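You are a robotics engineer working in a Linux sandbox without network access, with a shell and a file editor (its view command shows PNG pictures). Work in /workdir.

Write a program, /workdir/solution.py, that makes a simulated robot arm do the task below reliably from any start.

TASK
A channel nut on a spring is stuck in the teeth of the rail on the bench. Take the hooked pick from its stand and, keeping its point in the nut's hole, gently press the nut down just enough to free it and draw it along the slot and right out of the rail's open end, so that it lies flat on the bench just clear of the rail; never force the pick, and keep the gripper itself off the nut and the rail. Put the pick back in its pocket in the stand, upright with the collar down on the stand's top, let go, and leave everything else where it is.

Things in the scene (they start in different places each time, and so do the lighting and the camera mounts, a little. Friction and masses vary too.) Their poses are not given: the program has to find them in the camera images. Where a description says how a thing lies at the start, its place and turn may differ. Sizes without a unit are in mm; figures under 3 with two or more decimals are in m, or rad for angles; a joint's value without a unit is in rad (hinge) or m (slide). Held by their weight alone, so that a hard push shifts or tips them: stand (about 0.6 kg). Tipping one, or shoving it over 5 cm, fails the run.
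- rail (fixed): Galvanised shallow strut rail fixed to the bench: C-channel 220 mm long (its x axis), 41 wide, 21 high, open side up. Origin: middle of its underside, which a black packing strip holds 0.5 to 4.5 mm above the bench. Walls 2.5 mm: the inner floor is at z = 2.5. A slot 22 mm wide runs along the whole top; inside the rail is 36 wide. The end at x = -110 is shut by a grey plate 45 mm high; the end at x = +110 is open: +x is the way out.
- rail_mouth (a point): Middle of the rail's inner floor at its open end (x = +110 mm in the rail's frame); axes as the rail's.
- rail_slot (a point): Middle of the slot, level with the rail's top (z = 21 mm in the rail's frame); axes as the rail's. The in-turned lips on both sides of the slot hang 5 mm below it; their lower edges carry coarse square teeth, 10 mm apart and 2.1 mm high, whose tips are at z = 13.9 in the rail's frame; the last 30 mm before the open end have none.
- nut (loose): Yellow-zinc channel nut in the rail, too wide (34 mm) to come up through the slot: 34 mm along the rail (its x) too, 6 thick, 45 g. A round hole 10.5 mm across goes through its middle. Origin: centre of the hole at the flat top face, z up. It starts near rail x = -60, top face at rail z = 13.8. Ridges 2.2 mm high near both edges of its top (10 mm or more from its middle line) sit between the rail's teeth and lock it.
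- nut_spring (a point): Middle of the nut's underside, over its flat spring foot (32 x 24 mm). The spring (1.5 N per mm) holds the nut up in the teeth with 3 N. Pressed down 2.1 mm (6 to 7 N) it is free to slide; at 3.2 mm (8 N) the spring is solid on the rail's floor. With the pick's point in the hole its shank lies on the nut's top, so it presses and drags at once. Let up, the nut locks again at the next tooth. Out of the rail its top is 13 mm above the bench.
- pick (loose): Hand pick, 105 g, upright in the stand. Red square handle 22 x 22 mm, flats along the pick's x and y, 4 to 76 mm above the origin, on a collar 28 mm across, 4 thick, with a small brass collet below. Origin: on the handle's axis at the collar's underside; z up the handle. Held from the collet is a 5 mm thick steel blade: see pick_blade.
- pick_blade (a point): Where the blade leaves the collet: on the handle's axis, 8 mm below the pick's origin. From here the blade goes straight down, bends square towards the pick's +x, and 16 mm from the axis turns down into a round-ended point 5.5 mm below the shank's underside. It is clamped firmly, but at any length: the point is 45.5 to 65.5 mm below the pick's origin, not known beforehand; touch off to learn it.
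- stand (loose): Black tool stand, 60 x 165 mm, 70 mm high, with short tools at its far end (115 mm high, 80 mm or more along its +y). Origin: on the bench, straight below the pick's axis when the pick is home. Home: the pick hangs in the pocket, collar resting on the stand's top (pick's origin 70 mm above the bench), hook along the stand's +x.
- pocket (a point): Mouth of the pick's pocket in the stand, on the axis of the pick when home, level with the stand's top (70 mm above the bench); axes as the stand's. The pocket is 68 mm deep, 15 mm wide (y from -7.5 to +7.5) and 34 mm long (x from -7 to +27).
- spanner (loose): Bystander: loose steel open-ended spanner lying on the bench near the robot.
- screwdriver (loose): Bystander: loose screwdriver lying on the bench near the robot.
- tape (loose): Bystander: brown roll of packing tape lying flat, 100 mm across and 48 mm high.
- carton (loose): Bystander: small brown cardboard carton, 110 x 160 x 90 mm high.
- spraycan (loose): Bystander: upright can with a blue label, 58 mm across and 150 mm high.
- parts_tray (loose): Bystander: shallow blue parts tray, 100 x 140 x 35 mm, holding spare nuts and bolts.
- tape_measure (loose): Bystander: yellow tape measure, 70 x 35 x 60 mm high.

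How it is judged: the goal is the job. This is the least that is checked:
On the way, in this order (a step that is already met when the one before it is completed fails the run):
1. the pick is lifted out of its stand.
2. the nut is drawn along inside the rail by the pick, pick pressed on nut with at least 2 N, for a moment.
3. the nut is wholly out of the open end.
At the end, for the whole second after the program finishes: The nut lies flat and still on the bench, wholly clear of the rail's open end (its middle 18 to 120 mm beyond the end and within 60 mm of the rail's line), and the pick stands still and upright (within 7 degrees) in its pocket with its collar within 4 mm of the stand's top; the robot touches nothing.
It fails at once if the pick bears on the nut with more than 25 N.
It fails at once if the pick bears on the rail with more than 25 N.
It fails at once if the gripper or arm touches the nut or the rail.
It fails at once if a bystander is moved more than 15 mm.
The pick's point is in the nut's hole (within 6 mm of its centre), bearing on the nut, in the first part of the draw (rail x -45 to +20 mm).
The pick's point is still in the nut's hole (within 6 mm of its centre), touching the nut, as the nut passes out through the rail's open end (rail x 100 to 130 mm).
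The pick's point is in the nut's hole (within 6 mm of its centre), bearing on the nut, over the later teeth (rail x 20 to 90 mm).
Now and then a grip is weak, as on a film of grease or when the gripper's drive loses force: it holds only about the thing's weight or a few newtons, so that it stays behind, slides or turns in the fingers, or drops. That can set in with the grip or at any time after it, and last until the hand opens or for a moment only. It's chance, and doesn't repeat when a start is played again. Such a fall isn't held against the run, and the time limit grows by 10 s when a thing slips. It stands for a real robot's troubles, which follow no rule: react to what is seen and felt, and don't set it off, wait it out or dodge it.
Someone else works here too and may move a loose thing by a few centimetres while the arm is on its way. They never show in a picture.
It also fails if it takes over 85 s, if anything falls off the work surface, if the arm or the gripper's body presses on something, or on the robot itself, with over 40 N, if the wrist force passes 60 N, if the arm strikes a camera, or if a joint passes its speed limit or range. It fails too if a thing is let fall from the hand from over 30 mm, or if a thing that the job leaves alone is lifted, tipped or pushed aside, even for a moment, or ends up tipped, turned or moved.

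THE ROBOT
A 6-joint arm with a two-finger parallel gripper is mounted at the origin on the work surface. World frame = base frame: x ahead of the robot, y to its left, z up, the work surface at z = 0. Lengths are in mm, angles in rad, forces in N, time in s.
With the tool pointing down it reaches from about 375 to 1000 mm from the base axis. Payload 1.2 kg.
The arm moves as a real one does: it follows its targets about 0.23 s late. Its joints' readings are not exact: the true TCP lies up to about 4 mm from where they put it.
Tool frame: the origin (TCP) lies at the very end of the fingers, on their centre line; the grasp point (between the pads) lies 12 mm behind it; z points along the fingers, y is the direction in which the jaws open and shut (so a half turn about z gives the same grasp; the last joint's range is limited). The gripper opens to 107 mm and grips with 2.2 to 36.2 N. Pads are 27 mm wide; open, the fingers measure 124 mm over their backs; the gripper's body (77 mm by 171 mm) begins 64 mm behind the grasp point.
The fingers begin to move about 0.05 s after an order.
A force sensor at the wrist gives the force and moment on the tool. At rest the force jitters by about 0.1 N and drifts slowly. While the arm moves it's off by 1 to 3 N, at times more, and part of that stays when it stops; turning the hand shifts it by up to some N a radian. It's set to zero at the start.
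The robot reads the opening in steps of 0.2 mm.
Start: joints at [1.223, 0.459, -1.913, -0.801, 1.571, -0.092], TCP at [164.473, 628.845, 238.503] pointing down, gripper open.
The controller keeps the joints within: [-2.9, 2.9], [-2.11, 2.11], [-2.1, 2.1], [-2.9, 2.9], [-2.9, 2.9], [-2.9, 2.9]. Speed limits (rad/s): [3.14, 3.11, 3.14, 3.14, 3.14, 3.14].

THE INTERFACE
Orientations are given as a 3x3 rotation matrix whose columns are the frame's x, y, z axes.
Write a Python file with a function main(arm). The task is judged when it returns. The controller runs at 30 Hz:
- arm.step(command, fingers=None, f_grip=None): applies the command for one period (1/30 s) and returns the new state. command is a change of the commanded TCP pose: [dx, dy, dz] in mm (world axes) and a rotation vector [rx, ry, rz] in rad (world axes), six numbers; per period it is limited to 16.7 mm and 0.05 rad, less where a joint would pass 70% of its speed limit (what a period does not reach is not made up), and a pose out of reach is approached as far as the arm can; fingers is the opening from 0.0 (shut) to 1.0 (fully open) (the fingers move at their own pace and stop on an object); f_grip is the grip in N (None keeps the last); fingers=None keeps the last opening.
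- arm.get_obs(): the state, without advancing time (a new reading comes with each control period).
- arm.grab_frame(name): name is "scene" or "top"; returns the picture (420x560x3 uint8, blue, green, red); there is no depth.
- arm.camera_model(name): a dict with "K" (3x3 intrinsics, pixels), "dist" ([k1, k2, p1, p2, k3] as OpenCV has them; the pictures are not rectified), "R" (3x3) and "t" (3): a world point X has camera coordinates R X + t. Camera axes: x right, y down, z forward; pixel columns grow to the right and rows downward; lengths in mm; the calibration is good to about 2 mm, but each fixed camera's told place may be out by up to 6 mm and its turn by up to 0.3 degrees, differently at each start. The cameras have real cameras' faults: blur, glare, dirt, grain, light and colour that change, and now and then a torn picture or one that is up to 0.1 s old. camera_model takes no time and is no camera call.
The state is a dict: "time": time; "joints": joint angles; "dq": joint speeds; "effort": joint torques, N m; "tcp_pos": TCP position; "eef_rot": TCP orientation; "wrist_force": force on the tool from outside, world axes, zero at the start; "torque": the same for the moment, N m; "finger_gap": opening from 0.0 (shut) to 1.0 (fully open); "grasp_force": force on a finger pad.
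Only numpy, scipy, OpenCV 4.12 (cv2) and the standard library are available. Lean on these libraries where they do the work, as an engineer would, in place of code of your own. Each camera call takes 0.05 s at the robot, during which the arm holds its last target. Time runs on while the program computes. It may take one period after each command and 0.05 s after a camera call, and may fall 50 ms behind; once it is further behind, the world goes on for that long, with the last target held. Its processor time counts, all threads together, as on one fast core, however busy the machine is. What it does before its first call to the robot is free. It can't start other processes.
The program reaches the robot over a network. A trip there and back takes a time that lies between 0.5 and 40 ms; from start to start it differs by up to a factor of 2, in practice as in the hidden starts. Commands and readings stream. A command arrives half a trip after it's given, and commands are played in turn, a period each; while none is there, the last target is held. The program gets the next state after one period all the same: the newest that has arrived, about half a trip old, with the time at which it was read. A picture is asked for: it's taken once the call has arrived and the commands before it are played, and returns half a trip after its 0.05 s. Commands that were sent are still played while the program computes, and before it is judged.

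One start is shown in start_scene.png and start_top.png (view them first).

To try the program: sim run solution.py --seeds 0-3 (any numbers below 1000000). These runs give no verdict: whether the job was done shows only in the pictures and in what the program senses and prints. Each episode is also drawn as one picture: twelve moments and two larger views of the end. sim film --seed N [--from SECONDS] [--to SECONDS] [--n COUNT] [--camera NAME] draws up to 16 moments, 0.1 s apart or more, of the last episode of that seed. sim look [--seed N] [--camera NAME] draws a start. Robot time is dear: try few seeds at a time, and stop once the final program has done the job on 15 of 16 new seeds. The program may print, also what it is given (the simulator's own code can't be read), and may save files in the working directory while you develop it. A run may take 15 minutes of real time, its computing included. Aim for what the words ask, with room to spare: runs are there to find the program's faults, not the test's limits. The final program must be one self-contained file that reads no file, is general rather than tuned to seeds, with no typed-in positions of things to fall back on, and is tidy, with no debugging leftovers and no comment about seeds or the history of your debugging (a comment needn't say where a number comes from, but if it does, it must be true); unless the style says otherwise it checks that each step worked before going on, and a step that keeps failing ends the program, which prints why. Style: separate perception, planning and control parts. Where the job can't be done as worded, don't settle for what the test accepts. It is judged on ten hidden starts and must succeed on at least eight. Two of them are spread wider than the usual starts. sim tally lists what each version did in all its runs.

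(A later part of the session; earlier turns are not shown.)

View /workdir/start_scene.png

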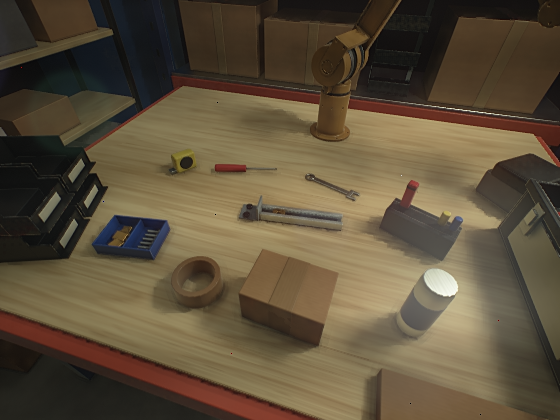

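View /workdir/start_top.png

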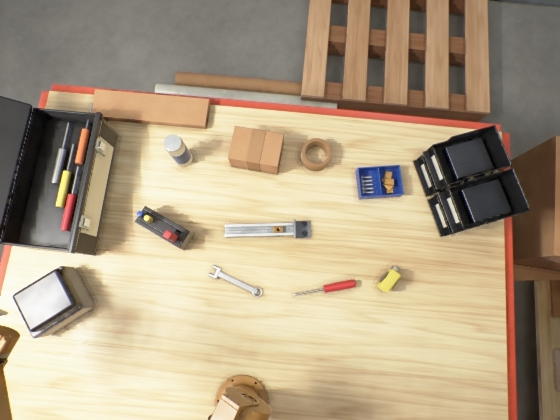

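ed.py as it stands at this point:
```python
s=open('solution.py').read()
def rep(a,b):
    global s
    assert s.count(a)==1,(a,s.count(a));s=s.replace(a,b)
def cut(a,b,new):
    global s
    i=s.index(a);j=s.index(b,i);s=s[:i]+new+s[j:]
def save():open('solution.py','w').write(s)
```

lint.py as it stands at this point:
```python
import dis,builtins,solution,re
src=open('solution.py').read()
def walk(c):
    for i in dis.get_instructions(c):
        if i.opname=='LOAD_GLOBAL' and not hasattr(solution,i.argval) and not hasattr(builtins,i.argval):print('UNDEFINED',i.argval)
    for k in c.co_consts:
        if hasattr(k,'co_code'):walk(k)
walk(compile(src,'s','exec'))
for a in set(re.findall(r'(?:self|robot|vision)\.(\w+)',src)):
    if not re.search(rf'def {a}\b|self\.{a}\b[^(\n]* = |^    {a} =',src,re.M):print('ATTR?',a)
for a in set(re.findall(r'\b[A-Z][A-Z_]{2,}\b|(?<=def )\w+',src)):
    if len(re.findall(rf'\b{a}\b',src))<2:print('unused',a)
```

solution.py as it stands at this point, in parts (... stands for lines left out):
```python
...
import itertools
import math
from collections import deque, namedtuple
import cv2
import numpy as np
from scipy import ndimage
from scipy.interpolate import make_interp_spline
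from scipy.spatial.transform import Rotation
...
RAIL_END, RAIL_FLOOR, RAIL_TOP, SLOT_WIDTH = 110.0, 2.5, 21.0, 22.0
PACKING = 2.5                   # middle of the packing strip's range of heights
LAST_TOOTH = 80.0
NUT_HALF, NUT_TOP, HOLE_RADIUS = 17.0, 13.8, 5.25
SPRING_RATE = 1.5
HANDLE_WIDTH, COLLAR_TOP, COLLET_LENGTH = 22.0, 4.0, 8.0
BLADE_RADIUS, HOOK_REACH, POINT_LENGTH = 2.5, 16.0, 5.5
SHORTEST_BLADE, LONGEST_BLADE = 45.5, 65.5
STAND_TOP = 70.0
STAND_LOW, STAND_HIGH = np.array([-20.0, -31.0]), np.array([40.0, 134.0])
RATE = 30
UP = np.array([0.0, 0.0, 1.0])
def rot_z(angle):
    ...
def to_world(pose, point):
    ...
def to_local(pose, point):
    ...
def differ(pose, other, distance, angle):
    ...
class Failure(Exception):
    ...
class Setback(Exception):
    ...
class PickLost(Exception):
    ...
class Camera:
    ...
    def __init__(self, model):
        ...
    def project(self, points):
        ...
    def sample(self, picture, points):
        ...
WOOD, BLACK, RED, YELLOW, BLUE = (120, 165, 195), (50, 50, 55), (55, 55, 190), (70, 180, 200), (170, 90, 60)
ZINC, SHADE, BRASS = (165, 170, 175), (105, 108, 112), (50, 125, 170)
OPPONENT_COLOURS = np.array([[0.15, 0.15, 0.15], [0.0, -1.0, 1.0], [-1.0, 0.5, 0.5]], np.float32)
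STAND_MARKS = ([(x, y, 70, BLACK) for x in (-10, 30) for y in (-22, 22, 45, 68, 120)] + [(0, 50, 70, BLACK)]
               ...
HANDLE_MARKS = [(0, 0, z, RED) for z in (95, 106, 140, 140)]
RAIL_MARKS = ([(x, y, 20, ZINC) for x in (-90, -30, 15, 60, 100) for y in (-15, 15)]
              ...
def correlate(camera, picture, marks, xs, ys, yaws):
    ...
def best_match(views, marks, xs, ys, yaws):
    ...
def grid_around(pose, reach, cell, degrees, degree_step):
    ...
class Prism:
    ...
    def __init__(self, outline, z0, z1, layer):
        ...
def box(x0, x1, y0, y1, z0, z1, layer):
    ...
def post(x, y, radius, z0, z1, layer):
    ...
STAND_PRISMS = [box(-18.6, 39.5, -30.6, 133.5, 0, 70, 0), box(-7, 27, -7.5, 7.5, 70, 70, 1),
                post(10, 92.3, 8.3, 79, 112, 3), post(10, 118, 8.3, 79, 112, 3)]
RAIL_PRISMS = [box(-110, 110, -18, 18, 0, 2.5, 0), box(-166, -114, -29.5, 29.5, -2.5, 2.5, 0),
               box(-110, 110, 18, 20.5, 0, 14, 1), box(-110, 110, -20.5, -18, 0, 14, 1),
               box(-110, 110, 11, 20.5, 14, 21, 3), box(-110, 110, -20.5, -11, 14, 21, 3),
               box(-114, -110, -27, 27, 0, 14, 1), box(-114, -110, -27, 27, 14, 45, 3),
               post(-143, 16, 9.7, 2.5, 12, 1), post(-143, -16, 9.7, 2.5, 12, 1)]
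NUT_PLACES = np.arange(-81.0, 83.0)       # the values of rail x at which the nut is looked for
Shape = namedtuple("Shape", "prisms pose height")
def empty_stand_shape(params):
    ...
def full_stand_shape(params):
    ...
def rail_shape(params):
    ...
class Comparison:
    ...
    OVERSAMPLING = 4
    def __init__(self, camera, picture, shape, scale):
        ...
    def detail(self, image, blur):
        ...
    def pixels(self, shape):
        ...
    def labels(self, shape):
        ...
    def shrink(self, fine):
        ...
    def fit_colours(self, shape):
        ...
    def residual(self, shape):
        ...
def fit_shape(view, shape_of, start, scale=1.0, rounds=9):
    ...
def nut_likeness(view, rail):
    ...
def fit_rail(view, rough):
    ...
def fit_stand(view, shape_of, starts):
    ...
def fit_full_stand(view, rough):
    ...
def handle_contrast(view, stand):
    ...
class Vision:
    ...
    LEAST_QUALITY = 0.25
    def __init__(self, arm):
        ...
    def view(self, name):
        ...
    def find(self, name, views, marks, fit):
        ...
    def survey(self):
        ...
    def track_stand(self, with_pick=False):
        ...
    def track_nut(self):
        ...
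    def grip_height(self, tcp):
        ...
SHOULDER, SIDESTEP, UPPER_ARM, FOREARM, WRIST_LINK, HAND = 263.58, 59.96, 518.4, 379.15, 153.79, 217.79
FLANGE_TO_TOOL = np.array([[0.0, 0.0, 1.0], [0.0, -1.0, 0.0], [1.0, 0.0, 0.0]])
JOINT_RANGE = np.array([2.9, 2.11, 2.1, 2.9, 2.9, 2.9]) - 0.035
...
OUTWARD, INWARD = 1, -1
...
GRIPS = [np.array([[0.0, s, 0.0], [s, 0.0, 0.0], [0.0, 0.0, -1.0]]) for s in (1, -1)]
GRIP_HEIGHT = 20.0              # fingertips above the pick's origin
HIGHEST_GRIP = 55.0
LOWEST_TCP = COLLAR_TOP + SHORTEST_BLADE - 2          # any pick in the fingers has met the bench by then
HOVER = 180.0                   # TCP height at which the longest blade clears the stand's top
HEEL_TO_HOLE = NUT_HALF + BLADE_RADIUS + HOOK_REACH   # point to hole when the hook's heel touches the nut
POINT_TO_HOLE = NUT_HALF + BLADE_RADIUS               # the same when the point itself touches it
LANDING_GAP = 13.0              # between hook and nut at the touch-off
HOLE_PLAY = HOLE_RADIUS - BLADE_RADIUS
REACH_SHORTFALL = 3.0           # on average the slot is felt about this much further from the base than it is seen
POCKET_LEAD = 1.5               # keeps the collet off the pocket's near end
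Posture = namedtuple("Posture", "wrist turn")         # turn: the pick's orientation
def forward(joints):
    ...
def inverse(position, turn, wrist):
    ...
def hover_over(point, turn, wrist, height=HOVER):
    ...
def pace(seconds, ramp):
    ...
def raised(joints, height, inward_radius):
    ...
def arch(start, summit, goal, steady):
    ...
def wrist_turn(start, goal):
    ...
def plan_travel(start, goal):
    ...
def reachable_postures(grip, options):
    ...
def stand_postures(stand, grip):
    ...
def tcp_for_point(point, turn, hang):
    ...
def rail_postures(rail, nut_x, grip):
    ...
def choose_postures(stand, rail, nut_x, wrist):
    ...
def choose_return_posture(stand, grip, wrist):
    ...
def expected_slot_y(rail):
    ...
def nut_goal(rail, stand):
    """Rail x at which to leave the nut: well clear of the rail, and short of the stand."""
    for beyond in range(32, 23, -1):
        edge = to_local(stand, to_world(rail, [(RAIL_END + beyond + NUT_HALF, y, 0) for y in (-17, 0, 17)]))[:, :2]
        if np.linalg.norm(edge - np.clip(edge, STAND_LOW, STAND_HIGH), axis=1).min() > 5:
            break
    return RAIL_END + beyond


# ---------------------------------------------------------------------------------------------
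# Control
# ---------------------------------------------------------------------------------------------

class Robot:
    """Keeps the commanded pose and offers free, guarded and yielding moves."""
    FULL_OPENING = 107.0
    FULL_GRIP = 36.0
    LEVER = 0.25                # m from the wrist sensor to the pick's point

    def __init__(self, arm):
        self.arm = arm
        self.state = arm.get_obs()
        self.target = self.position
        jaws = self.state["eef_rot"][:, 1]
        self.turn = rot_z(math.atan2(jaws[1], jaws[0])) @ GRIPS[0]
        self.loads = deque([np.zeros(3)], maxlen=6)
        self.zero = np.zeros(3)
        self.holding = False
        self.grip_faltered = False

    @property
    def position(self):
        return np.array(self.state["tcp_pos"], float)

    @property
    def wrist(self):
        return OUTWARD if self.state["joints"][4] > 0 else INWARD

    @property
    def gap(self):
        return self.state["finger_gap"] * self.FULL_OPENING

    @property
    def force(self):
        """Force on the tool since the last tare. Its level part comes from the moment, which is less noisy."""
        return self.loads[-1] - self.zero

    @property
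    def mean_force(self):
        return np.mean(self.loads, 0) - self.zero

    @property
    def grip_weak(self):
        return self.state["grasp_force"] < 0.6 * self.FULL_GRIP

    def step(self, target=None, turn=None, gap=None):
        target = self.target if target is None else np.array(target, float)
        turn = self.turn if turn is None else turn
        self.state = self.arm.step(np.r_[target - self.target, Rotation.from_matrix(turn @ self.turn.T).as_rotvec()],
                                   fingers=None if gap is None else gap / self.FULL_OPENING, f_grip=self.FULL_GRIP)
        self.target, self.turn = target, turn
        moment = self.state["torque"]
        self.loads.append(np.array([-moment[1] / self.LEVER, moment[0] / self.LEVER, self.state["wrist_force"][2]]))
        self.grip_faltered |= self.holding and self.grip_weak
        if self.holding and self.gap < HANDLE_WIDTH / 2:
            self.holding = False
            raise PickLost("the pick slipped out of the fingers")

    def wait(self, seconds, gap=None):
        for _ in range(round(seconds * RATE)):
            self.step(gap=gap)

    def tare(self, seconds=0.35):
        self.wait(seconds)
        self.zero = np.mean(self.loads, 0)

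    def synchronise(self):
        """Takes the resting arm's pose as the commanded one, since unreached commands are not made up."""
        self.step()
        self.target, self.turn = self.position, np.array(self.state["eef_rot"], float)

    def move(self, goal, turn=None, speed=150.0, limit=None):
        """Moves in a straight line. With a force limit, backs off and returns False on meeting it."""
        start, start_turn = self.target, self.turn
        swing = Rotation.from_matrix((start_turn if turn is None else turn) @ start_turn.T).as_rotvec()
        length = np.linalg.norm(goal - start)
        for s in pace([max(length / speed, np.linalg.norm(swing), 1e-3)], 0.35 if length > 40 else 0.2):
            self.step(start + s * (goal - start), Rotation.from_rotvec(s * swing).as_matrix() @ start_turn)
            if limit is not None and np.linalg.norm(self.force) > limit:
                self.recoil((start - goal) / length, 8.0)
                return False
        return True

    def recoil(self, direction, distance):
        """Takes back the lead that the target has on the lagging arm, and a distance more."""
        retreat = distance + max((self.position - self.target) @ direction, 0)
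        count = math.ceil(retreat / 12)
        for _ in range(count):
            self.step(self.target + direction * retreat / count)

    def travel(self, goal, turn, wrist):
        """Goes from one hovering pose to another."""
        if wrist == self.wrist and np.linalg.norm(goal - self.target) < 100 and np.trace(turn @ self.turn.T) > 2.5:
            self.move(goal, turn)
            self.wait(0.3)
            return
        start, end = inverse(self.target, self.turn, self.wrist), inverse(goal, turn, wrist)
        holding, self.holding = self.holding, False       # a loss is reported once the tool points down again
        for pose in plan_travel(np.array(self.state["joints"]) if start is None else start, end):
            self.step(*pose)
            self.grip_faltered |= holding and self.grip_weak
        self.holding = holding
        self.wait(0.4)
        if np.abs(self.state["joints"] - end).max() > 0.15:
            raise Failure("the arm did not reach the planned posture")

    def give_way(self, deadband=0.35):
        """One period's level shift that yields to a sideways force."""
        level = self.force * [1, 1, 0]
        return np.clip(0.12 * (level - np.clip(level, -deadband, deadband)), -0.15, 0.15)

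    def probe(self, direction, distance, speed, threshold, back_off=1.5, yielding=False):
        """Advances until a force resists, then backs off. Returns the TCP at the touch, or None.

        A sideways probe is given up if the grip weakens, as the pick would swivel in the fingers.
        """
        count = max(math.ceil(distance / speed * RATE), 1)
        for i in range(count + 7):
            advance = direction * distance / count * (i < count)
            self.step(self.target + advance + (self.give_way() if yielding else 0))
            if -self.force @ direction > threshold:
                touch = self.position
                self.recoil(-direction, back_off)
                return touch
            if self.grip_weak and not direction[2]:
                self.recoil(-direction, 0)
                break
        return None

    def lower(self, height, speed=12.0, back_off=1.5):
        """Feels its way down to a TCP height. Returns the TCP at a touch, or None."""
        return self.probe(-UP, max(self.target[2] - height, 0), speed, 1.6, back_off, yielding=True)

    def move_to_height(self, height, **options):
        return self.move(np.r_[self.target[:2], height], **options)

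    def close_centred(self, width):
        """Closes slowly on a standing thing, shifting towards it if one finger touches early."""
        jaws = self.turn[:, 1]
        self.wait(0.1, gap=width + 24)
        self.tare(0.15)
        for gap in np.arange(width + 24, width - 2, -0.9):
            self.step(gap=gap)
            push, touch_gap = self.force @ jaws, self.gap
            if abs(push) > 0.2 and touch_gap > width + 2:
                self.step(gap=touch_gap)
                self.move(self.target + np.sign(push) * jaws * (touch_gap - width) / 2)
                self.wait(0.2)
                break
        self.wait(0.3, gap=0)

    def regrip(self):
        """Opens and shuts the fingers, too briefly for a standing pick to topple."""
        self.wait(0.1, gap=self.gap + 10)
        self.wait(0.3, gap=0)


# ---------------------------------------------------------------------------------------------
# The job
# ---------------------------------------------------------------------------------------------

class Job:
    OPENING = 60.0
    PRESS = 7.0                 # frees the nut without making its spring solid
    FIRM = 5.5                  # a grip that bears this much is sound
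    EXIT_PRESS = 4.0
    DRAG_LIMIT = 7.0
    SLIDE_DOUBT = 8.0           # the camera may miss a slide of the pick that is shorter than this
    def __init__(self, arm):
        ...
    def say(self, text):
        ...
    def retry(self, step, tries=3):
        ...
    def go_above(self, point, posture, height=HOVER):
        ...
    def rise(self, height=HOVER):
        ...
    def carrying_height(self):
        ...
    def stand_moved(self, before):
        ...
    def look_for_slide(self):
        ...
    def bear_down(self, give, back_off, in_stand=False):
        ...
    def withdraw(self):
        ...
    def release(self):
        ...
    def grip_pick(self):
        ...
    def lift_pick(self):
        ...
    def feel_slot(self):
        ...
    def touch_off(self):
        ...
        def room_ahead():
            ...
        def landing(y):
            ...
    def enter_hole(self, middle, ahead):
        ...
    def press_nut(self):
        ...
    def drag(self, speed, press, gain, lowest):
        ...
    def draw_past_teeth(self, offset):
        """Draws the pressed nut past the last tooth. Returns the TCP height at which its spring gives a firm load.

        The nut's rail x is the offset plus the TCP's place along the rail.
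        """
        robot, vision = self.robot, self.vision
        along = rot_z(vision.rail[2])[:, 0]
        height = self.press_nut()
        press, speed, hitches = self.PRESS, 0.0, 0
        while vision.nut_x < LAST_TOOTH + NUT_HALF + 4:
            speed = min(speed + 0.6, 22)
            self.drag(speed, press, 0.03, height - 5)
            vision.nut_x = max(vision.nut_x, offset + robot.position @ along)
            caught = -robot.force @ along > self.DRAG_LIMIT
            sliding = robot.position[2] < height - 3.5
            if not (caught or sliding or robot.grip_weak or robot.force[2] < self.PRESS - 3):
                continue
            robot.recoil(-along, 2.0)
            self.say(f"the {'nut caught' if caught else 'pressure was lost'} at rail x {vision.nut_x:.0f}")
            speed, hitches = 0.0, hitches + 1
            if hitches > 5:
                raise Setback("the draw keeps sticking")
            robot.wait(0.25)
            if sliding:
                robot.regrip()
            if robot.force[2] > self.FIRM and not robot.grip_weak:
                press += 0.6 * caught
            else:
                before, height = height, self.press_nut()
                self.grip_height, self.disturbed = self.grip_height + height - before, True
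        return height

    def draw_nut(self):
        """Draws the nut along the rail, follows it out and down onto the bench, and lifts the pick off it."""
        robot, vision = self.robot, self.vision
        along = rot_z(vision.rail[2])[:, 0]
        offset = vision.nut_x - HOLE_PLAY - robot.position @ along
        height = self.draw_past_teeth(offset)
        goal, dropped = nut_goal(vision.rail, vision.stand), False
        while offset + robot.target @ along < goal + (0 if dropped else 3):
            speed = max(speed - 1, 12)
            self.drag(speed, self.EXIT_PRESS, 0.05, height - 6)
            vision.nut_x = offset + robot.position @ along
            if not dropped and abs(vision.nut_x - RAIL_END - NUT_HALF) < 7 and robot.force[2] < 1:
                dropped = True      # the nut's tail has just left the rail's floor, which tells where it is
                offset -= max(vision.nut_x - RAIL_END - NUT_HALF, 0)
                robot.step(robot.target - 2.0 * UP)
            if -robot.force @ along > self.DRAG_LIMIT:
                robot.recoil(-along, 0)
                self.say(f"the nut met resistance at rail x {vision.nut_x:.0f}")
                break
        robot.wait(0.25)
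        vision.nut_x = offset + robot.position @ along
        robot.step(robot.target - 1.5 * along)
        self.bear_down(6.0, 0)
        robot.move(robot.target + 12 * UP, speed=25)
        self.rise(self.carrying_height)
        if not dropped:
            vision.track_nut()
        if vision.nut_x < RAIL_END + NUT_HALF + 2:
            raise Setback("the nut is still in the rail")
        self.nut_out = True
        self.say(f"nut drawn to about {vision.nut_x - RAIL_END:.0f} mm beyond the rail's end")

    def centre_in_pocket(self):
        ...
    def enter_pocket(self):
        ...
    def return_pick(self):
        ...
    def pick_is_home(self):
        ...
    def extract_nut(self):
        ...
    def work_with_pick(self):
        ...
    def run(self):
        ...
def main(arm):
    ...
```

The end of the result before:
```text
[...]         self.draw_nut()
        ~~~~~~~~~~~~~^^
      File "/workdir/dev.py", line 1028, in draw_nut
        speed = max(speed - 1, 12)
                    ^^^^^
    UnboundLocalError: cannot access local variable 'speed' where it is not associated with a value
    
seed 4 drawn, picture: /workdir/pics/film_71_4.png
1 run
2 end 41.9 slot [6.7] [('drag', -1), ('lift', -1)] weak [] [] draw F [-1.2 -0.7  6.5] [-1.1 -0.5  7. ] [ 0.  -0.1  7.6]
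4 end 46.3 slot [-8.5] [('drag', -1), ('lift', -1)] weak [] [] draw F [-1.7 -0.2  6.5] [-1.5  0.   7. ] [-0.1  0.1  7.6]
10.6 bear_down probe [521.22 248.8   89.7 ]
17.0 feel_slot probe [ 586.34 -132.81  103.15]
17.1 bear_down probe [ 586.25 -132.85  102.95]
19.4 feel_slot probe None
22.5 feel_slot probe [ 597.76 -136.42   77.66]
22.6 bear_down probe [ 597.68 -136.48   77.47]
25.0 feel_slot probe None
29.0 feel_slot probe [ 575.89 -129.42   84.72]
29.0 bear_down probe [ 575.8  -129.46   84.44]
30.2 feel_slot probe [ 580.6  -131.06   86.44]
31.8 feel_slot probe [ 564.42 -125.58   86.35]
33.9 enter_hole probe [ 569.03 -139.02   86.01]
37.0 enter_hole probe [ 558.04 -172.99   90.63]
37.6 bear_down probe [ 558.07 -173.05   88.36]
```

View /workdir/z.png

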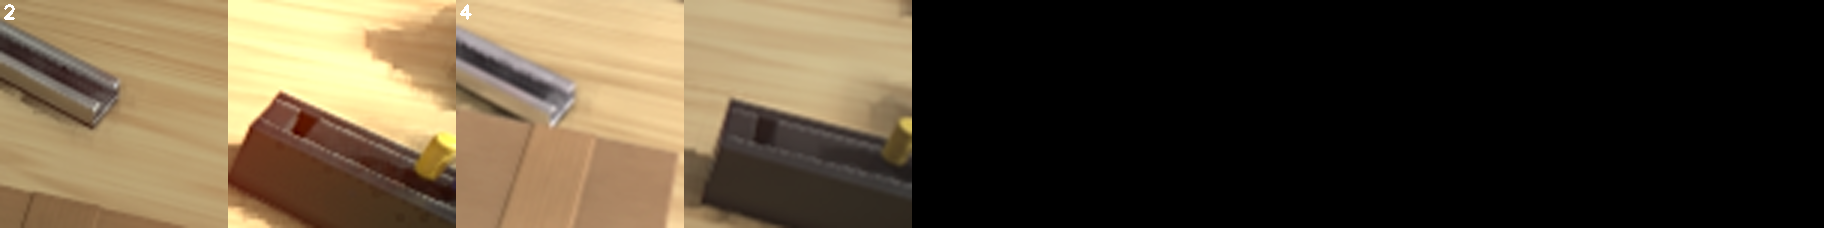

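```bash
cd /workdir; python3 - <<'E'
from ed import *
rep("            speed = max(speed - 1, 12)\n            self.drag(speed, self.EXIT_PRESS","            self.drag(self.EXIT_SPEED, self.EXIT_PRESS")
rep("speed + 0.6, 22)","speed + 0.6, self.DRAW_SPEED)")
rep("    DRAG_LIMIT = 7.0\n","    DRAW_SPEED, EXIT_SPEED = 22.0, 12.0\n    DRAG_LIMIT = 7.0            # a nut that resists more than this has caught\n")
save()
E
sed -i "s/^    for k in c.co_consts:/        if i.opname=='LOAD_FAST_CHECK':print('maybe unbound',c.co_name,i.argval)\n&/" lint.py; python3 lint.py | grep -v 'unused [A-Z]' | sort -u; awk 'length>120' solution.py; sed -n '/^# Control/,$p' solution.py
```

```text
ATTR? DRAW_SPEED
ATTR? EXIT_SPEED
maybe unbound grip_pick offset
maybe unbound nut_goal beyond
maybe unbound return_pick touch
unused main
# Control
# ---------------------------------------------------------------------------------------------

class Robot:
    """Keeps the commanded pose and offers free, guarded and yielding moves."""
    FULL_OPENING = 107.0
    FULL_GRIP = 36.0
    LEVER = 0.25                # m from the wrist sensor to the pick's point

    def __init__(self, arm):
        self.arm = arm
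        self.state = arm.get_obs()
        self.target = self.position
        jaws = self.state["eef_rot"][:, 1]
        self.turn = rot_z(math.atan2(jaws[1], jaws[0])) @ GRIPS[0]
        self.loads = deque([np.zeros(3)], maxlen=6)
        self.zero = np.zeros(3)
        self.holding = False
        self.grip_faltered = False

    @property
    def position(self):
        return np.array(self.state["tcp_pos"], float)

    @property
    def wrist(self):
        return OUTWARD if self.state["joints"][4] > 0 else INWARD

    @property
    def gap(self):
        return self.state["finger_gap"] * self.FULL_OPENING

    @property
    def force(self):
        """Force on the tool since the last tare. Its level part comes from the moment, which is less noisy."""
        return self.loads[-1] - self.zero

    @property
    def mean_force(self):
        return np.mean(self.loads, 0) - self.zero

    @property
    def grip_weak(self):
        return self.state["grasp_force"] < 0.6 * self.FULL_GRIP

    def step(self, target=None, turn=None, gap=None):
        target = self.target if target is None else np.array(target, float)
        turn = self.turn if turn is None else turn
        self.state = self.arm.step(np.r_[target - self.target, Rotation.from_matrix(turn @ self.turn.T).as_rotvec()],
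                                   fingers=None if gap is None else gap / self.FULL_OPENING, f_grip=self.FULL_GRIP)
        self.target, self.turn = target, turn
        moment = self.state["torque"]
        self.loads.append(np.array([-moment[1] / self.LEVER, moment[0] / self.LEVER, self.state["wrist_force"][2]]))
        self.grip_faltered |= self.holding and self.grip_weak
        if self.holding and self.gap < HANDLE_WIDTH / 2:
            self.holding = False
            raise PickLost("the pick slipped out of the fingers")

    def wait(self, seconds, gap=None):
        for _ in range(round(seconds * RATE)):
            self.step(gap=gap)

    def tare(self, seconds=0.35):
        self.wait(seconds)
        self.zero = np.mean(self.loads, 0)

    def synchronise(self):
        """Takes the resting arm's pose as the commanded one, since unreached commands are not made up."""
        self.step()
        self.target, self.turn = self.position, np.array(self.state["eef_rot"], float)

    def move(self, goal, turn=None, speed=150.0, limit=None):
        """Moves in a straight line. With a force limit, backs off and returns False on meeting it."""
        start, start_turn = self.target, self.turn
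        swing = Rotation.from_matrix((start_turn if turn is None else turn) @ start_turn.T).as_rotvec()
        length = np.linalg.norm(goal - start)
        for s in pace([max(length / speed, np.linalg.norm(swing), 1e-3)], 0.35 if length > 40 else 0.2):
            self.step(start + s * (goal - start), Rotation.from_rotvec(s * swing).as_matrix() @ start_turn)
            if limit is not None and np.linalg.norm(self.force) > limit:
                self.recoil((start - goal) / length, 8.0)
                return False
        return True

    def recoil(self, direction, distance):
        """Takes back the lead that the target has on the lagging arm, and a distance more."""
        retreat = distance + max((self.position - self.target) @ direction, 0)
        count = math.ceil(retreat / 12)
        for _ in range(count):
            self.step(self.target + direction * retreat / count)

    def travel(self, goal, turn, wrist):
        """Goes from one hovering pose to another."""
        if wrist == self.wrist and np.linalg.norm(goal - self.target) < 100 and np.trace(turn @ self.turn.T) > 2.5:
            self.move(goal, turn)
            self.wait(0.3)
            return
        start, end = inverse(self.target, self.turn, self.wrist), inverse(goal, turn, wrist)
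        holding, self.holding = self.holding, False       # a loss is reported once the tool points down again
        for pose in plan_travel(np.array(self.state["joints"]) if start is None else start, end):
            self.step(*pose)
            self.grip_faltered |= holding and self.grip_weak
        self.holding = holding
        self.wait(0.4)
        if np.abs(self.state["joints"] - end).max() > 0.15:
            raise Failure("the arm did not reach the planned posture")

    def give_way(self, deadband=0.35):
        """One period's level shift that yields to a sideways force."""
        level = self.force * [1, 1, 0]
        return np.clip(0.12 * (level - np.clip(level, -deadband, deadband)), -0.15, 0.15)

    def probe(self, direction, distance, speed, threshold, back_off=1.5, yielding=False):
        """Advances until a force resists, then backs off. Returns the TCP at the touch, or None.

        A sideways probe is given up if the grip weakens, as the pick would swivel in the fingers.
        """
        count = max(math.ceil(distance / speed * RATE), 1)
        for i in range(count + 7):
            advance = direction * distance / count * (i < count)
            self.step(self.target + advance + (self.give_way() if yielding else 0))
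            if -self.force @ direction > threshold:
                touch = self.position
                self.recoil(-direction, back_off)
                return touch
            if self.grip_weak and not direction[2]:
                self.recoil(-direction, 0)
                break
        return None

    def lower(self, height, speed=12.0, back_off=1.5):
        """Feels its way down to a TCP height. Returns the TCP at a touch, or None."""
        return self.probe(-UP, max(self.target[2] - height, 0), speed, 1.6, back_off, yielding=True)

    def move_to_height(self, height, **options):
        return self.move(np.r_[self.target[:2], height], **options)

    def close_centred(self, width):
        """Closes slowly on a standing thing, shifting towards it if one finger touches early."""
        jaws = self.turn[:, 1]
        self.wait(0.1, gap=width + 24)
        self.tare(0.15)
        for gap in np.arange(width + 24, width - 2, -0.9):
            self.step(gap=gap)
            push, touch_gap = self.force @ jaws, self.gap
            if abs(push) > 0.2 and touch_gap > width + 2:
                self.step(gap=touch_gap)
                self.move(self.target + np.sign(push) * jaws * (touch_gap - width) / 2)
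                self.wait(0.2)
                break
        self.wait(0.3, gap=0)

    def regrip(self):
        """Opens and shuts the fingers, too briefly for a standing pick to topple."""
        self.wait(0.1, gap=self.gap + 10)
        self.wait(0.3, gap=0)


# ---------------------------------------------------------------------------------------------
# The job
# ---------------------------------------------------------------------------------------------

class Job:
    OPENING = 60.0
    PRESS = 7.0                 # frees the nut without making its spring solid
    FIRM = 5.5                  # a grip that bears this much is sound
    EXIT_PRESS = 4.0
    DRAW_SPEED, EXIT_SPEED = 22.0, 12.0
    DRAG_LIMIT = 7.0            # a nut that resists more than this has caught
    SLIDE_DOUBT = 8.0           # the camera may miss a slide of the pick that is shorter than this

    def __init__(self, arm):
        self.robot, self.vision = Robot(arm), Vision(arm)
        self.grip = self.at_stand = self.at_rail = None
        self.home = None        # the TCP in the stand's frame when the pick was gripped
        self.grip_height = GRIP_HEIGHT
        self.disturbed = False  # pick or stand have shifted since then
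        self.blade = None       # the pick's point below its origin, once touched off
        self.slot_y = 0.0       # where the slot is, across the rail as seen
        self.nut_out = False

    def say(self, text):
        print(f"{self.robot.state['time']:5.1f} s: {text}")

    def retry(self, step, tries=3):
        for _ in range(tries):
            try:
                return step()
            except Setback as setback:
                self.say(setback)
        raise Failure(f"the step '{step.__name__}' keeps failing")

    def go_above(self, point, posture, height=HOVER):
        turn = posture.turn @ self.grip
        self.robot.travel(hover_over(point, turn, posture.wrist, height), turn, posture.wrist)

    def rise(self, height=HOVER):
        robot = self.robot
        robot.move(hover_over(robot.target, robot.turn, robot.wrist, height))

    @property
    def carrying_height(self):
        return HOVER + max(self.grip_height - GRIP_HEIGHT, 0)

    def stand_moved(self, before):
        moved = differ(self.vision.stand, before, 5, 0.06)
        if moved:
            self.say("the stand has moved")
        return moved

    def look_for_slide(self):
        """Tells whether the pick has visibly slid down in the fingers, and notes how far."""
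        height = self.vision.grip_height(self.robot.position)
        slid = height is not None and height > self.grip_height + self.SLIDE_DOUBT
        if slid:
            self.say(f"the pick has slid about {height - self.grip_height:.0f} mm in the fingers")
            self.grip_height, self.disturbed = height, True
        return slid

    def bear_down(self, give, back_off, in_stand=False):
        """Loads the standing pick, whose support may give so far, and returns the TCP there.

        If the fingers slide, the grip is renewed, but only once something is felt to carry the pick.
        """
        robot = self.robot
        for _ in range(5):
            if not robot.grip_weak:
                touch = robot.probe(-UP, give + 2.5, 6, self.FIRM, back_off)
                if touch is not None:
                    self.disturbed |= robot.grip_faltered
                    robot.grip_faltered = False
                    return touch
            elif not in_stand:
                robot.probe(-UP, give + 2.5, 6, 1.2, back_off=0)
                robot.step(robot.target - 0.5 * UP)
                robot.wait(0.2)
            if in_stand or robot.mean_force[2] > 0.8:
                self.say("the grip is weak; gripping afresh")
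                robot.regrip()
        raise Setback("the pick does not bear a load")

    def withdraw(self):
        """Takes the pick up from the rail after a setback, making sure of the grip first."""
        robot = self.robot
        self.disturbed = True
        if robot.target[2] < HOVER - 5:
            robot.lower(LOWEST_TCP, back_off=0)
            self.bear_down(3.0, 0)
            robot.move(robot.target + 20 * UP, speed=40)
        self.rise(self.carrying_height)
        robot.wait(0.25)

    def release(self):
        robot = self.robot
        robot.holding = False
        robot.wait(0.2, gap=HANDLE_WIDTH + 6)
        robot.wait(0.2, gap=self.OPENING)
        self.rise()

    def grip_pick(self):
        robot, vision = self.robot, self.vision
        robot.step(gap=self.OPENING)
        for _ in range(3):
            stand = vision.stand
            self.grip, self.at_stand, self.at_rail = choose_postures(stand, vision.rail, vision.nut_x, robot.wrist)
            self.go_above(stand, self.at_stand)
            offset = vision.track_stand(with_pick=True)
            if not self.stand_moved(stand):
                break
        if offset is None:
            raise Setback("the pick is not in its stand")
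        stand = vision.stand
        robot.synchronise()
        robot.move(to_world(stand, (0, offset[1], HOVER - 15)), self.at_stand.turn @ self.grip)
        robot.tare(0)
        if not robot.move_to_height(STAND_TOP + GRIP_HEIGHT, speed=70, limit=7):
            self.rise()
            raise Setback("the fingers met something on the way down to the pick")
        robot.wait(0.1)
        vision.track_stand()
        if differ(vision.stand, stand, 7, 0.15):
            self.rise()
            raise Setback("the stand moved under the hand")
        vision.stand = stand
        robot.close_centred(HANDLE_WIDTH)
        if abs(robot.gap - HANDLE_WIDTH) > 2:
            self.release()
            raise Setback("the fingers did not close on the handle's flats")

    def lift_pick(self):
        robot = self.robot
        robot.holding = True
        self.home = to_local(self.vision.stand, robot.position)
        self.grip_height = self.bear_down(0, 0, in_stand=True)[2] - STAND_TOP
        self.disturbed = False
        robot.move_to_height(HOVER, speed=110)
        robot.wait(0.25)
        if self.look_for_slide() or robot.grip_weak:
            raise Setback("the grip gave way as the pick was lifted")
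        self.say("pick lifted")

    def feel_slot(self):
        """Feels down for the floor and sideways for both lips. Returns the TCP on the floor, mid-slot, or None."""
        robot = self.robot
        across, play = rot_z(self.vision.rail[2])[:, 1], SLOT_WIDTH - 2 * BLADE_RADIUS
        robot.lower(LOWEST_TCP, back_off=0)
        floor = self.bear_down(0, 2.0)
        robot.tare(0.55)
        lips = []
        for direction in (-across, across):
            lips.append(robot.probe(direction, play + 2, 12, 0.3))
            if robot.grip_faltered:
                return None
            if lips[-1] is None:
                robot.move(robot.target - 7 * direction, speed=40)
                robot.wait(0.2)
                return None
        if abs((lips[1] - lips[0]) @ across - play) > 3:
            return None
        return np.r_[(lips[0] + lips[1])[:2] / 2, floor[2]]

    def touch_off(self):
        """Finds the rail's floor and lips beside the nut. Returns the TCP there, and whether it is ahead of the nut."""
        robot, vision = self.robot, self.vision

        def room_ahead():
            return vision.nut_x + HEEL_TO_HOLE + LANDING_GAP < RAIL_END - 12

        def landing(y):
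            x = vision.nut_x + (HEEL_TO_HOLE + LANDING_GAP if room_ahead() else -POINT_TO_HOLE - LANDING_GAP)
            return tcp_for_point(to_world(vision.rail, (x, y, PACKING + RAIL_TOP + 5)), self.at_rail.turn,
                                 self.grip_height + (self.blade or LONGEST_BLADE))

        self.go_above(landing(self.slot_y), self.at_rail)
        vision.track_nut()
        self.look_for_slide()
        if self.grip_height > HIGHEST_GRIP:
            raise Setback("too little of the handle is left in the fingers")
        robot.synchronise()
        height = landing(0)[2]
        for shift in (0, 11):
            robot.move(np.r_[landing(self.slot_y + shift)[:2], height], self.at_rail.turn @ self.grip, speed=110)
            robot.tare(0.4)
            for _ in range(2):      # a point that landed on a lip has been swept off it by the second try
                middle = self.feel_slot()
                if middle is not None:
                    self.slot_y = (middle - landing(0)) @ rot_z(vision.rail[2])[:, 1]
                    return middle, room_ahead()
                self.say("the slot's lips were not felt")
            height = robot.target[2] + RAIL_TOP + 2 * PACKING
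            robot.move_to_height(height)
            robot.wait(0.2)
        raise Setback("the slot was not found by touch")

    def enter_hole(self, middle, ahead):
        """Feels for the nut's edge, then sets the point in the hole; the depth it reaches is the proof."""
        robot = self.robot
        towards = rot_z(self.vision.rail[2])[:, 0] * (-1 if ahead else 1)
        robot.move(middle + (1.8 if ahead else 6.5) * UP)
        robot.tare(0.4)
        edge = robot.probe(towards, LANDING_GAP + 15, 9, 0.3)
        if edge is None:
            raise Setback("the nut's edge was not felt")
        on_top = middle[2] + NUT_TOP - RAIL_FLOOR
        hole = edge + towards * (HEEL_TO_HOLE if ahead else POINT_TO_HOLE)
        across = np.cross(UP, towards)
        for shift in (0, 4 * across, -4 * across, 4 * towards, -4 * towards):
            if robot.grip_faltered:
                raise Setback("the grip faltered after the touch-off")
            robot.move_to_height(on_top + 3.5)
            robot.wait(0.1)
            if not robot.move(np.r_[(hole + shift)[:2], on_top + 3], speed=45, limit=4):
                raise Setback("the hook met something on its way over the nut")
            robot.tare(0.4)
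            seat = robot.lower(on_top - POINT_LENGTH - 2, speed=8, back_off=0)
            if seat is None or seat[2] < on_top - POINT_LENGTH + 2:
                hang = middle[2] - PACKING - RAIL_FLOOR
                self.blade = self.blade or float(np.clip(hang - self.grip_height, SHORTEST_BLADE, LONGEST_BLADE))
                self.grip_height = hang - self.blade
                self.say(f"point in the hole, blade about {self.blade:.0f} mm long")
                return
            self.say("the point met the nut's top")
        raise Setback("the point did not find the nut's hole")

    def press_nut(self):
        """Presses the nut free of the teeth. Returns the TCP height at which its spring gave a firm load."""
        height = self.bear_down(3.0, 0)[2]
        self.robot.move_to_height(height - (self.PRESS - self.FIRM) / SPRING_RATE)
        self.robot.wait(0.2)
        return height

    def drag(self, speed, press, gain, lowest):
        """One period of the draw: advances, yields sideways and holds the pressure."""
        robot, axes = self.robot, rot_z(self.vision.rail[2])
        _, side, load = robot.force @ axes
        upwards = max(np.clip(gain * (load - press), -0.25, 0.25), lowest - robot.target[2])
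        robot.step(robot.target + axes @ [speed / RATE, 0.02 * (side - np.clip(side, -0.4, 0.4)), upwards])

    def draw_past_teeth(self, offset):
        """Draws the pressed nut past the last tooth. Returns the TCP height at which its spring gives a firm load.

        The nut's rail x is the offset plus the TCP's place along the rail.
        """
        robot, vision = self.robot, self.vision
        along = rot_z(vision.rail[2])[:, 0]
        height = self.press_nut()
        press, speed, hitches = self.PRESS, 0.0, 0
        while vision.nut_x < LAST_TOOTH + NUT_HALF + 4:
            speed = min(speed + 0.6, self.DRAW_SPEED)
            self.drag(speed, press, 0.03, height - 5)
            vision.nut_x = max(vision.nut_x, offset + robot.position @ along)
            caught = -robot.force @ along > self.DRAG_LIMIT
            sliding = robot.position[2] < height - 3.5
            if not (caught or sliding or robot.grip_weak or robot.force[2] < self.PRESS - 3):
                continue
            robot.recoil(-along, 2.0)
            self.say(f"the {'nut caught' if caught else 'pressure was lost'} at rail x {vision.nut_x:.0f}")
            speed, hitches = 0.0, hitches + 1
            if hitches > 5:
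                raise Setback("the draw keeps sticking")
            robot.wait(0.25)
            if sliding:
                robot.regrip()
            if robot.force[2] > self.FIRM and not robot.grip_weak:
                press += 0.6 * caught
            else:
                before, height = height, self.press_nut()
                self.grip_height, self.disturbed = self.grip_height + height - before, True
        return height

    def draw_nut(self):
        """Draws the nut along the rail, follows it out and down onto the bench, and lifts the pick off it."""
        robot, vision = self.robot, self.vision
        along = rot_z(vision.rail[2])[:, 0]
        offset = vision.nut_x - HOLE_PLAY - robot.position @ along
        height = self.draw_past_teeth(offset)
        goal, dropped = nut_goal(vision.rail, vision.stand), False
        while offset + robot.target @ along < goal + (0 if dropped else 3):
            self.drag(self.EXIT_SPEED, self.EXIT_PRESS, 0.05, height - 6)
            vision.nut_x = offset + robot.position @ along
            if not dropped and abs(vision.nut_x - RAIL_END - NUT_HALF) < 7 and robot.force[2] < 1:
                dropped = True      # the nut's tail has just left the rail's floor, which tells where it is
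                offset -= max(vision.nut_x - RAIL_END - NUT_HALF, 0)
                robot.step(robot.target - 2.0 * UP)
            if -robot.force @ along > self.DRAG_LIMIT:
                robot.recoil(-along, 0)
                self.say(f"the nut met resistance at rail x {vision.nut_x:.0f}")
                break
        robot.wait(0.25)
        vision.nut_x = offset + robot.position @ along
        robot.step(robot.target - 1.5 * along)
        self.bear_down(6.0, 0)
        robot.move(robot.target + 12 * UP, speed=25)
        self.rise(self.carrying_height)
        if not dropped:
            vision.track_nut()
        if vision.nut_x < RAIL_END + NUT_HALF + 2:
            raise Setback("the nut is still in the rail")
        self.nut_out = True
        self.say(f"nut drawn to about {vision.nut_x - RAIL_END:.0f} mm beyond the rail's end")

    def centre_in_pocket(self):
        """Touches both long walls of the pocket with the blade and stops midway."""
        robot = self.robot
        across, start = rot_z(self.vision.stand[2])[:, 1], robot.target
        left = robot.probe(across, 11, 9, 0.25)
        right = None if left is None else robot.probe(-across, 11, 9, 0.25)
        robot.move(start if right is None else np.r_[(left + right)[:2] / 2, start[2]])

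    def enter_pocket(self):
        """Gets the hook into the pocket, searching sideways if it meets the stand's top."""
        robot = self.robot
        above = STAND_TOP + self.grip_height + (self.blade or LONGEST_BLADE) + self.SLIDE_DOUBT + 5
        inside = STAND_TOP + self.grip_height + (SHORTEST_BLADE if self.disturbed else self.blade) - 6
        for shift in (0, 7, -7, 14, -14, 21, -21):
            robot.move(to_world(self.vision.stand, (self.home[0] + POCKET_LEAD, self.home[1] + shift, above)),
                       self.at_stand.turn @ self.grip, speed=80)
            robot.tare(0.35)
            touch = robot.lower(inside)
            if touch is None:
                return
            self.say("the point met the stand's top")
            self.disturbed = True
            above, inside = touch[2] + 2.5, touch[2] - 8
            robot.move_to_height(above)
        raise Failure("the pocket was not found")

    def return_pick(self):
        """Lowers the pick into its pocket by feel and lets go."""
        robot, vision = self.robot, self.vision
        self.look_for_slide()
        if robot.target[2] < self.carrying_height - 1:
            self.rise(self.carrying_height)
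        for _ in range(3):
            stand = vision.stand
            self.at_stand = choose_return_posture(stand, self.grip, self.at_stand.wrist)
            self.go_above(to_world(stand, self.home), self.at_stand, self.carrying_height)
            vision.track_stand()
            if not self.stand_moved(stand):
                break
            self.disturbed = True
        self.look_for_slide()
        self.disturbed |= robot.grip_faltered
        robot.synchronise()
        self.enter_pocket()
        seat = STAND_TOP + self.grip_height
        robot.lower(seat + COLLET_LENGTH + self.SLIDE_DOUBT, speed=25)
        for attempt in range(3):
            unsure = self.disturbed or robot.grip_faltered or attempt
            if unsure:
                self.centre_in_pocket()
            touch = robot.lower(STAND_TOP + COLLAR_TOP - 1, speed=11, back_off=1.0)
            if touch is None or touch[2] < seat + (self.SLIDE_DOUBT + 6 if unsure else 3):
                break
            self.say("the pick stopped short of its seat")
            robot.tare(0.5)
        if touch is not None:
            robot.move_to_height(touch[2])
        self.release()

    def pick_is_home(self):
        self.robot.wait(0.2)
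        offset = self.vision.track_stand(with_pick=True)
        return offset is not None and np.abs(offset - [POCKET_LEAD, 0]).max() < 6

    def extract_nut(self):
        for _ in range(2):
            try:
                self.enter_hole(*self.touch_off())
                self.draw_nut()
                return
            except Setback as setback:
                self.say(setback)
                self.withdraw()
        raise Setback("the nut did not come out with this grip")

    def work_with_pick(self):
        """One trip with the pick, from its stand and back. With the nut already out, it reseats the pick."""
        self.retry(self.grip_pick)
        try:
            self.lift_pick()
            if self.nut_out:
                self.disturbed = True
            else:
                self.extract_nut()
        except Setback as setback:
            self.say(f"{setback}; putting the pick back")
            self.disturbed = True
            self.rise(self.carrying_height)
            self.robot.wait(0.25)
        self.return_pick()

    def run(self):
        self.retry(self.vision.survey)
        self.slot_y = expected_slot_y(self.vision.rail)
        for _ in range(4):
            try:
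                self.work_with_pick()
            except PickLost as loss:
                self.say(loss)
                self.release()
            if self.nut_out and self.pick_is_home():
                self.say("done: the nut is out and the pick is home")
                return
        raise Failure("the job was not done in four trips")


def main(arm):
    job = Job(arm)
    try:
        job.run()
    except Failure as failure:
        job.say(f"stopped: {failure}")
```

```bash
cd /workdir; grep -q LAST_RESEAT solution.py || python3 - <<'E'
from ed import *
rep('''        if touch is not None:
            robot.move_to_height(touch[2])
''','''        if touch is not None:
            if touch[2] > seat + SHORTEST_BLADE - self.SLIDE_DOUBT and not robot.grip_faltered:
                raise Failure("the pick does not go into its pocket")
            robot.move_to_height(touch[2])
''')
rep('''                return
        raise Failure("the job was not done''','''                return
            if self.nut_out and self.robot.state["time"] > self.LAST_RESEAT:
                raise Failure("the pick does not look seated, and there is no time to reseat it")
        raise Failure("the job was not done''')
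rep("    SLIDE_DOUBT = 8.0 ","    LAST_RESEAT = 63.0          # a reseating begun later would overrun the time limit\n    SLIDE_DOUBT = 8.0 ")
save()
E
python3 lint.py | grep UNDEF; cp solution.py backup/sol_c.py; sim run solution.py --seeds 100-101
```

```text
seed 100: ran (54.78 s, 1.63 s of it while the program computed)
  peaks (forces smoothed over 0.04 s; joint_speed as a share of its limit): {'wrist_N': 7.06, 'joint_speed': 0.57}
  printed:
     11.8 s: pick lifted
     28.3 s: point in the hole, blade about 50 mm long
     43.1 s: nut drawn to about 32 mm beyond the rail's end
     53.2 s: done: the nut is out and the pick is home
seed 101: ran (53.41 s, 1.62 s of it while the program computed)
  peaks (forces smoothed over 0.04 s; joint_speed as a share of its limit): {'wrist_N': 8.11, 'joint_speed': 0.57}
  printed:
     11.4 s: pick lifted
     26.5 s: point in the hole, blade about 64 mm long
     41.3 s: nut drawn to about 32 mm beyond the rail's end
     51.9 s: done: the nut is out and the pick is home
seed 100 drawn, picture: /workdir/pics/film_73_100.png
seed 101 drawn, picture: /workdir/pics/film_73_101.png
2 run
```

View /workdir/pics/film_73_100.png

```bash
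cd /workdir; sim run solution.py --seeds 102-107 | tee acc1.log
```

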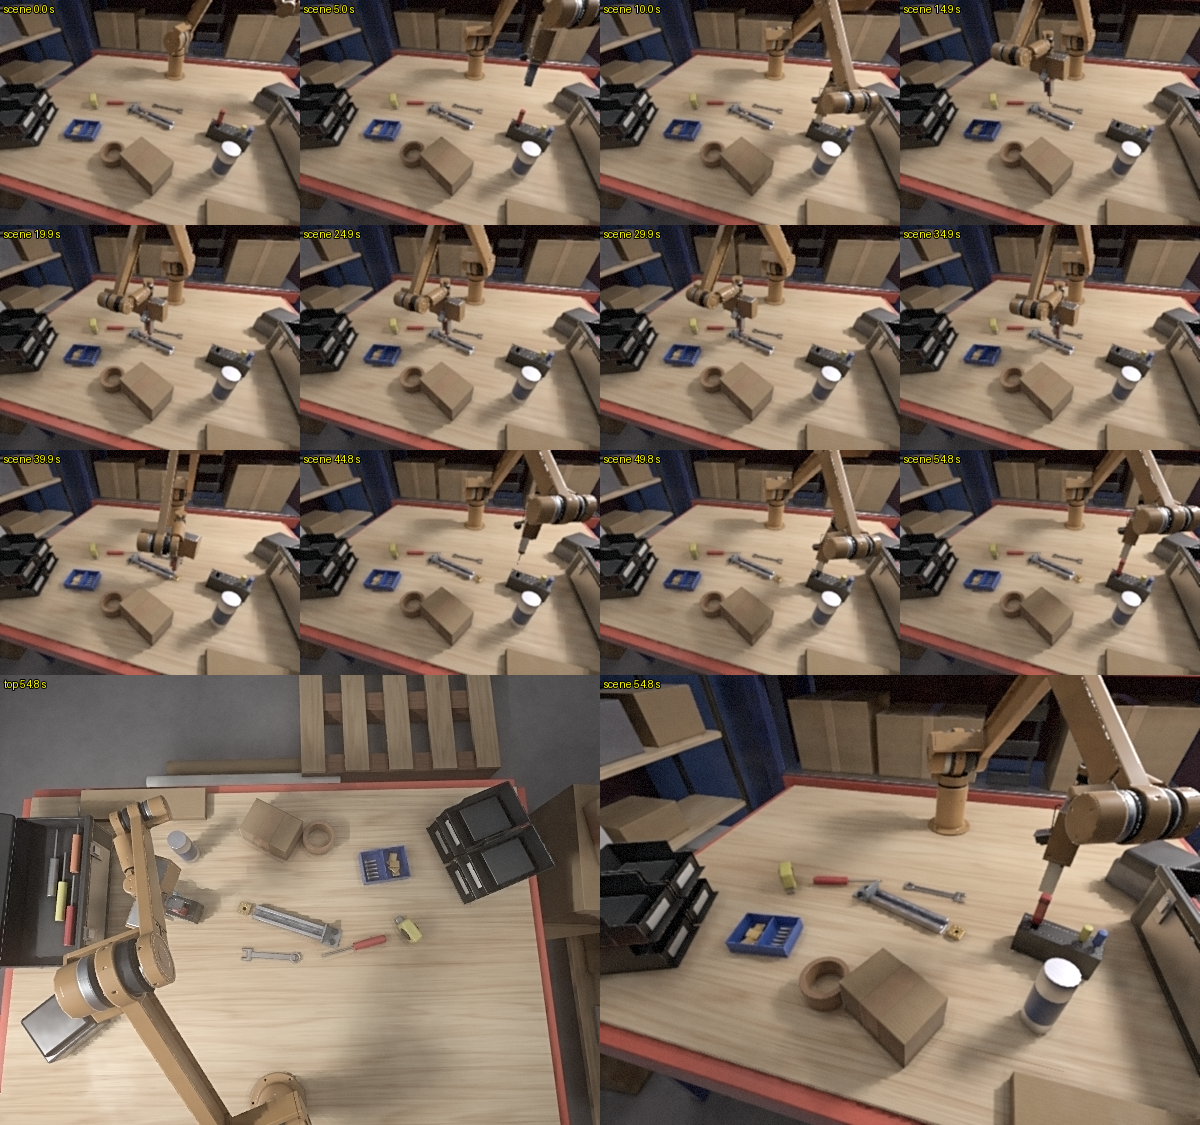

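```text
seed 102: ran (54.19 s, 1.44 s of it while the program computed)
  peaks (forces smoothed over 0.04 s; joint_speed as a share of its limit): {'wrist_N': 8.39, 'joint_speed': 0.57}
  printed:
     11.6 s: pick lifted
     27.2 s: point in the hole, blade about 62 mm long
     42.0 s: nut drawn to about 32 mm beyond the rail's end
     52.5 s: done: the nut is out and the pick is home
seed 103: ran (54.18 s, 1.29 s of it while the program computed)
  peaks (forces smoothed over 0.04 s; joint_speed as a share of its limit): {'wrist_N': 8.78, 'joint_speed': 0.56}
  printed:
      9.3 s: the grip is weak; gripping afresh
     11.5 s: pick lifted
     27.5 s: point in the hole, blade about 57 mm long
     42.2 s: nut drawn to about 32 mm beyond the rail's end
     52.6 s: done: the nut is out and the pick is home
seed 104: ran (53.66 s, 1.15 s of it while the program computed)
  peaks (forces smoothed over 0.04 s; joint_speed as a share of its limit): {'wrist_N': 7.38, 'joint_speed': 0.56}
  printed:
     11.3 s: pick lifted
     27.4 s: point in the hole, blade about 55 mm long
     42.1 s: nut drawn to about 32 mm beyond the rail's end
     52.1 s: done: the nut is out and the pick is home
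seed 105: ran (54.5 s, 0.96 s of it while the program computed)
  peaks (forces smoothed over 0.04 s; joint_speed as a share of its limit): {'wrist_N': 9.32, 'joint_speed': 0.57}
  printed:
     10.1 s: the grip is weak; gripping afresh
     12.3 s: pick lifted
     28.4 s: point in the hole, blade about 46 mm long
     43.2 s: nut drawn to about 32 mm beyond the rail's end
     53.0 s: done: the nut is out and the pick is home
seed 106: ran (56.62 s, 2.54 s of it while the program computed)
  peaks (forces smoothed over 0.04 s; joint_speed as a share of its limit): {'wrist_N': 8.2, 'joint_speed': 0.57}
  printed:
     12.0 s: pick lifted
     29.1 s: point in the hole, blade about 46 mm long
     43.9 s: nut drawn to about 32 mm beyond the rail's end
     54.4 s: done: the nut is out and the pick is home
seed 107: ran (54.68 s, 1.53 s of it while the program computed)
  peaks (forces smoothed over 0.04 s; joint_speed as a share of its limit): {'wrist_N': 8.42, 'joint_speed': 0.56}
  printed:
     11.7 s: pick lifted
     27.6 s: point in the hole, blade about 56 mm long
     42.3 s: nut drawn to about 32 mm beyond the rail's end
     53.0 s: done: the nut is out and the pick is home
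seed 102 drawn, picture: /workdir/pics/film_79_102.png
seed 103 drawn, picture: /workdir/pics/film_79_103.png
seed 104 drawn, picture: /workdir/pics/film_79_104.png
seed 105 drawn, picture: /workdir/pics/film_79_105.png
seed 106 drawn, picture: /workdir/pics/film_79_106.png
seed 107 drawn, picture: /workdir/pics/film_79_107.png
6 run
```

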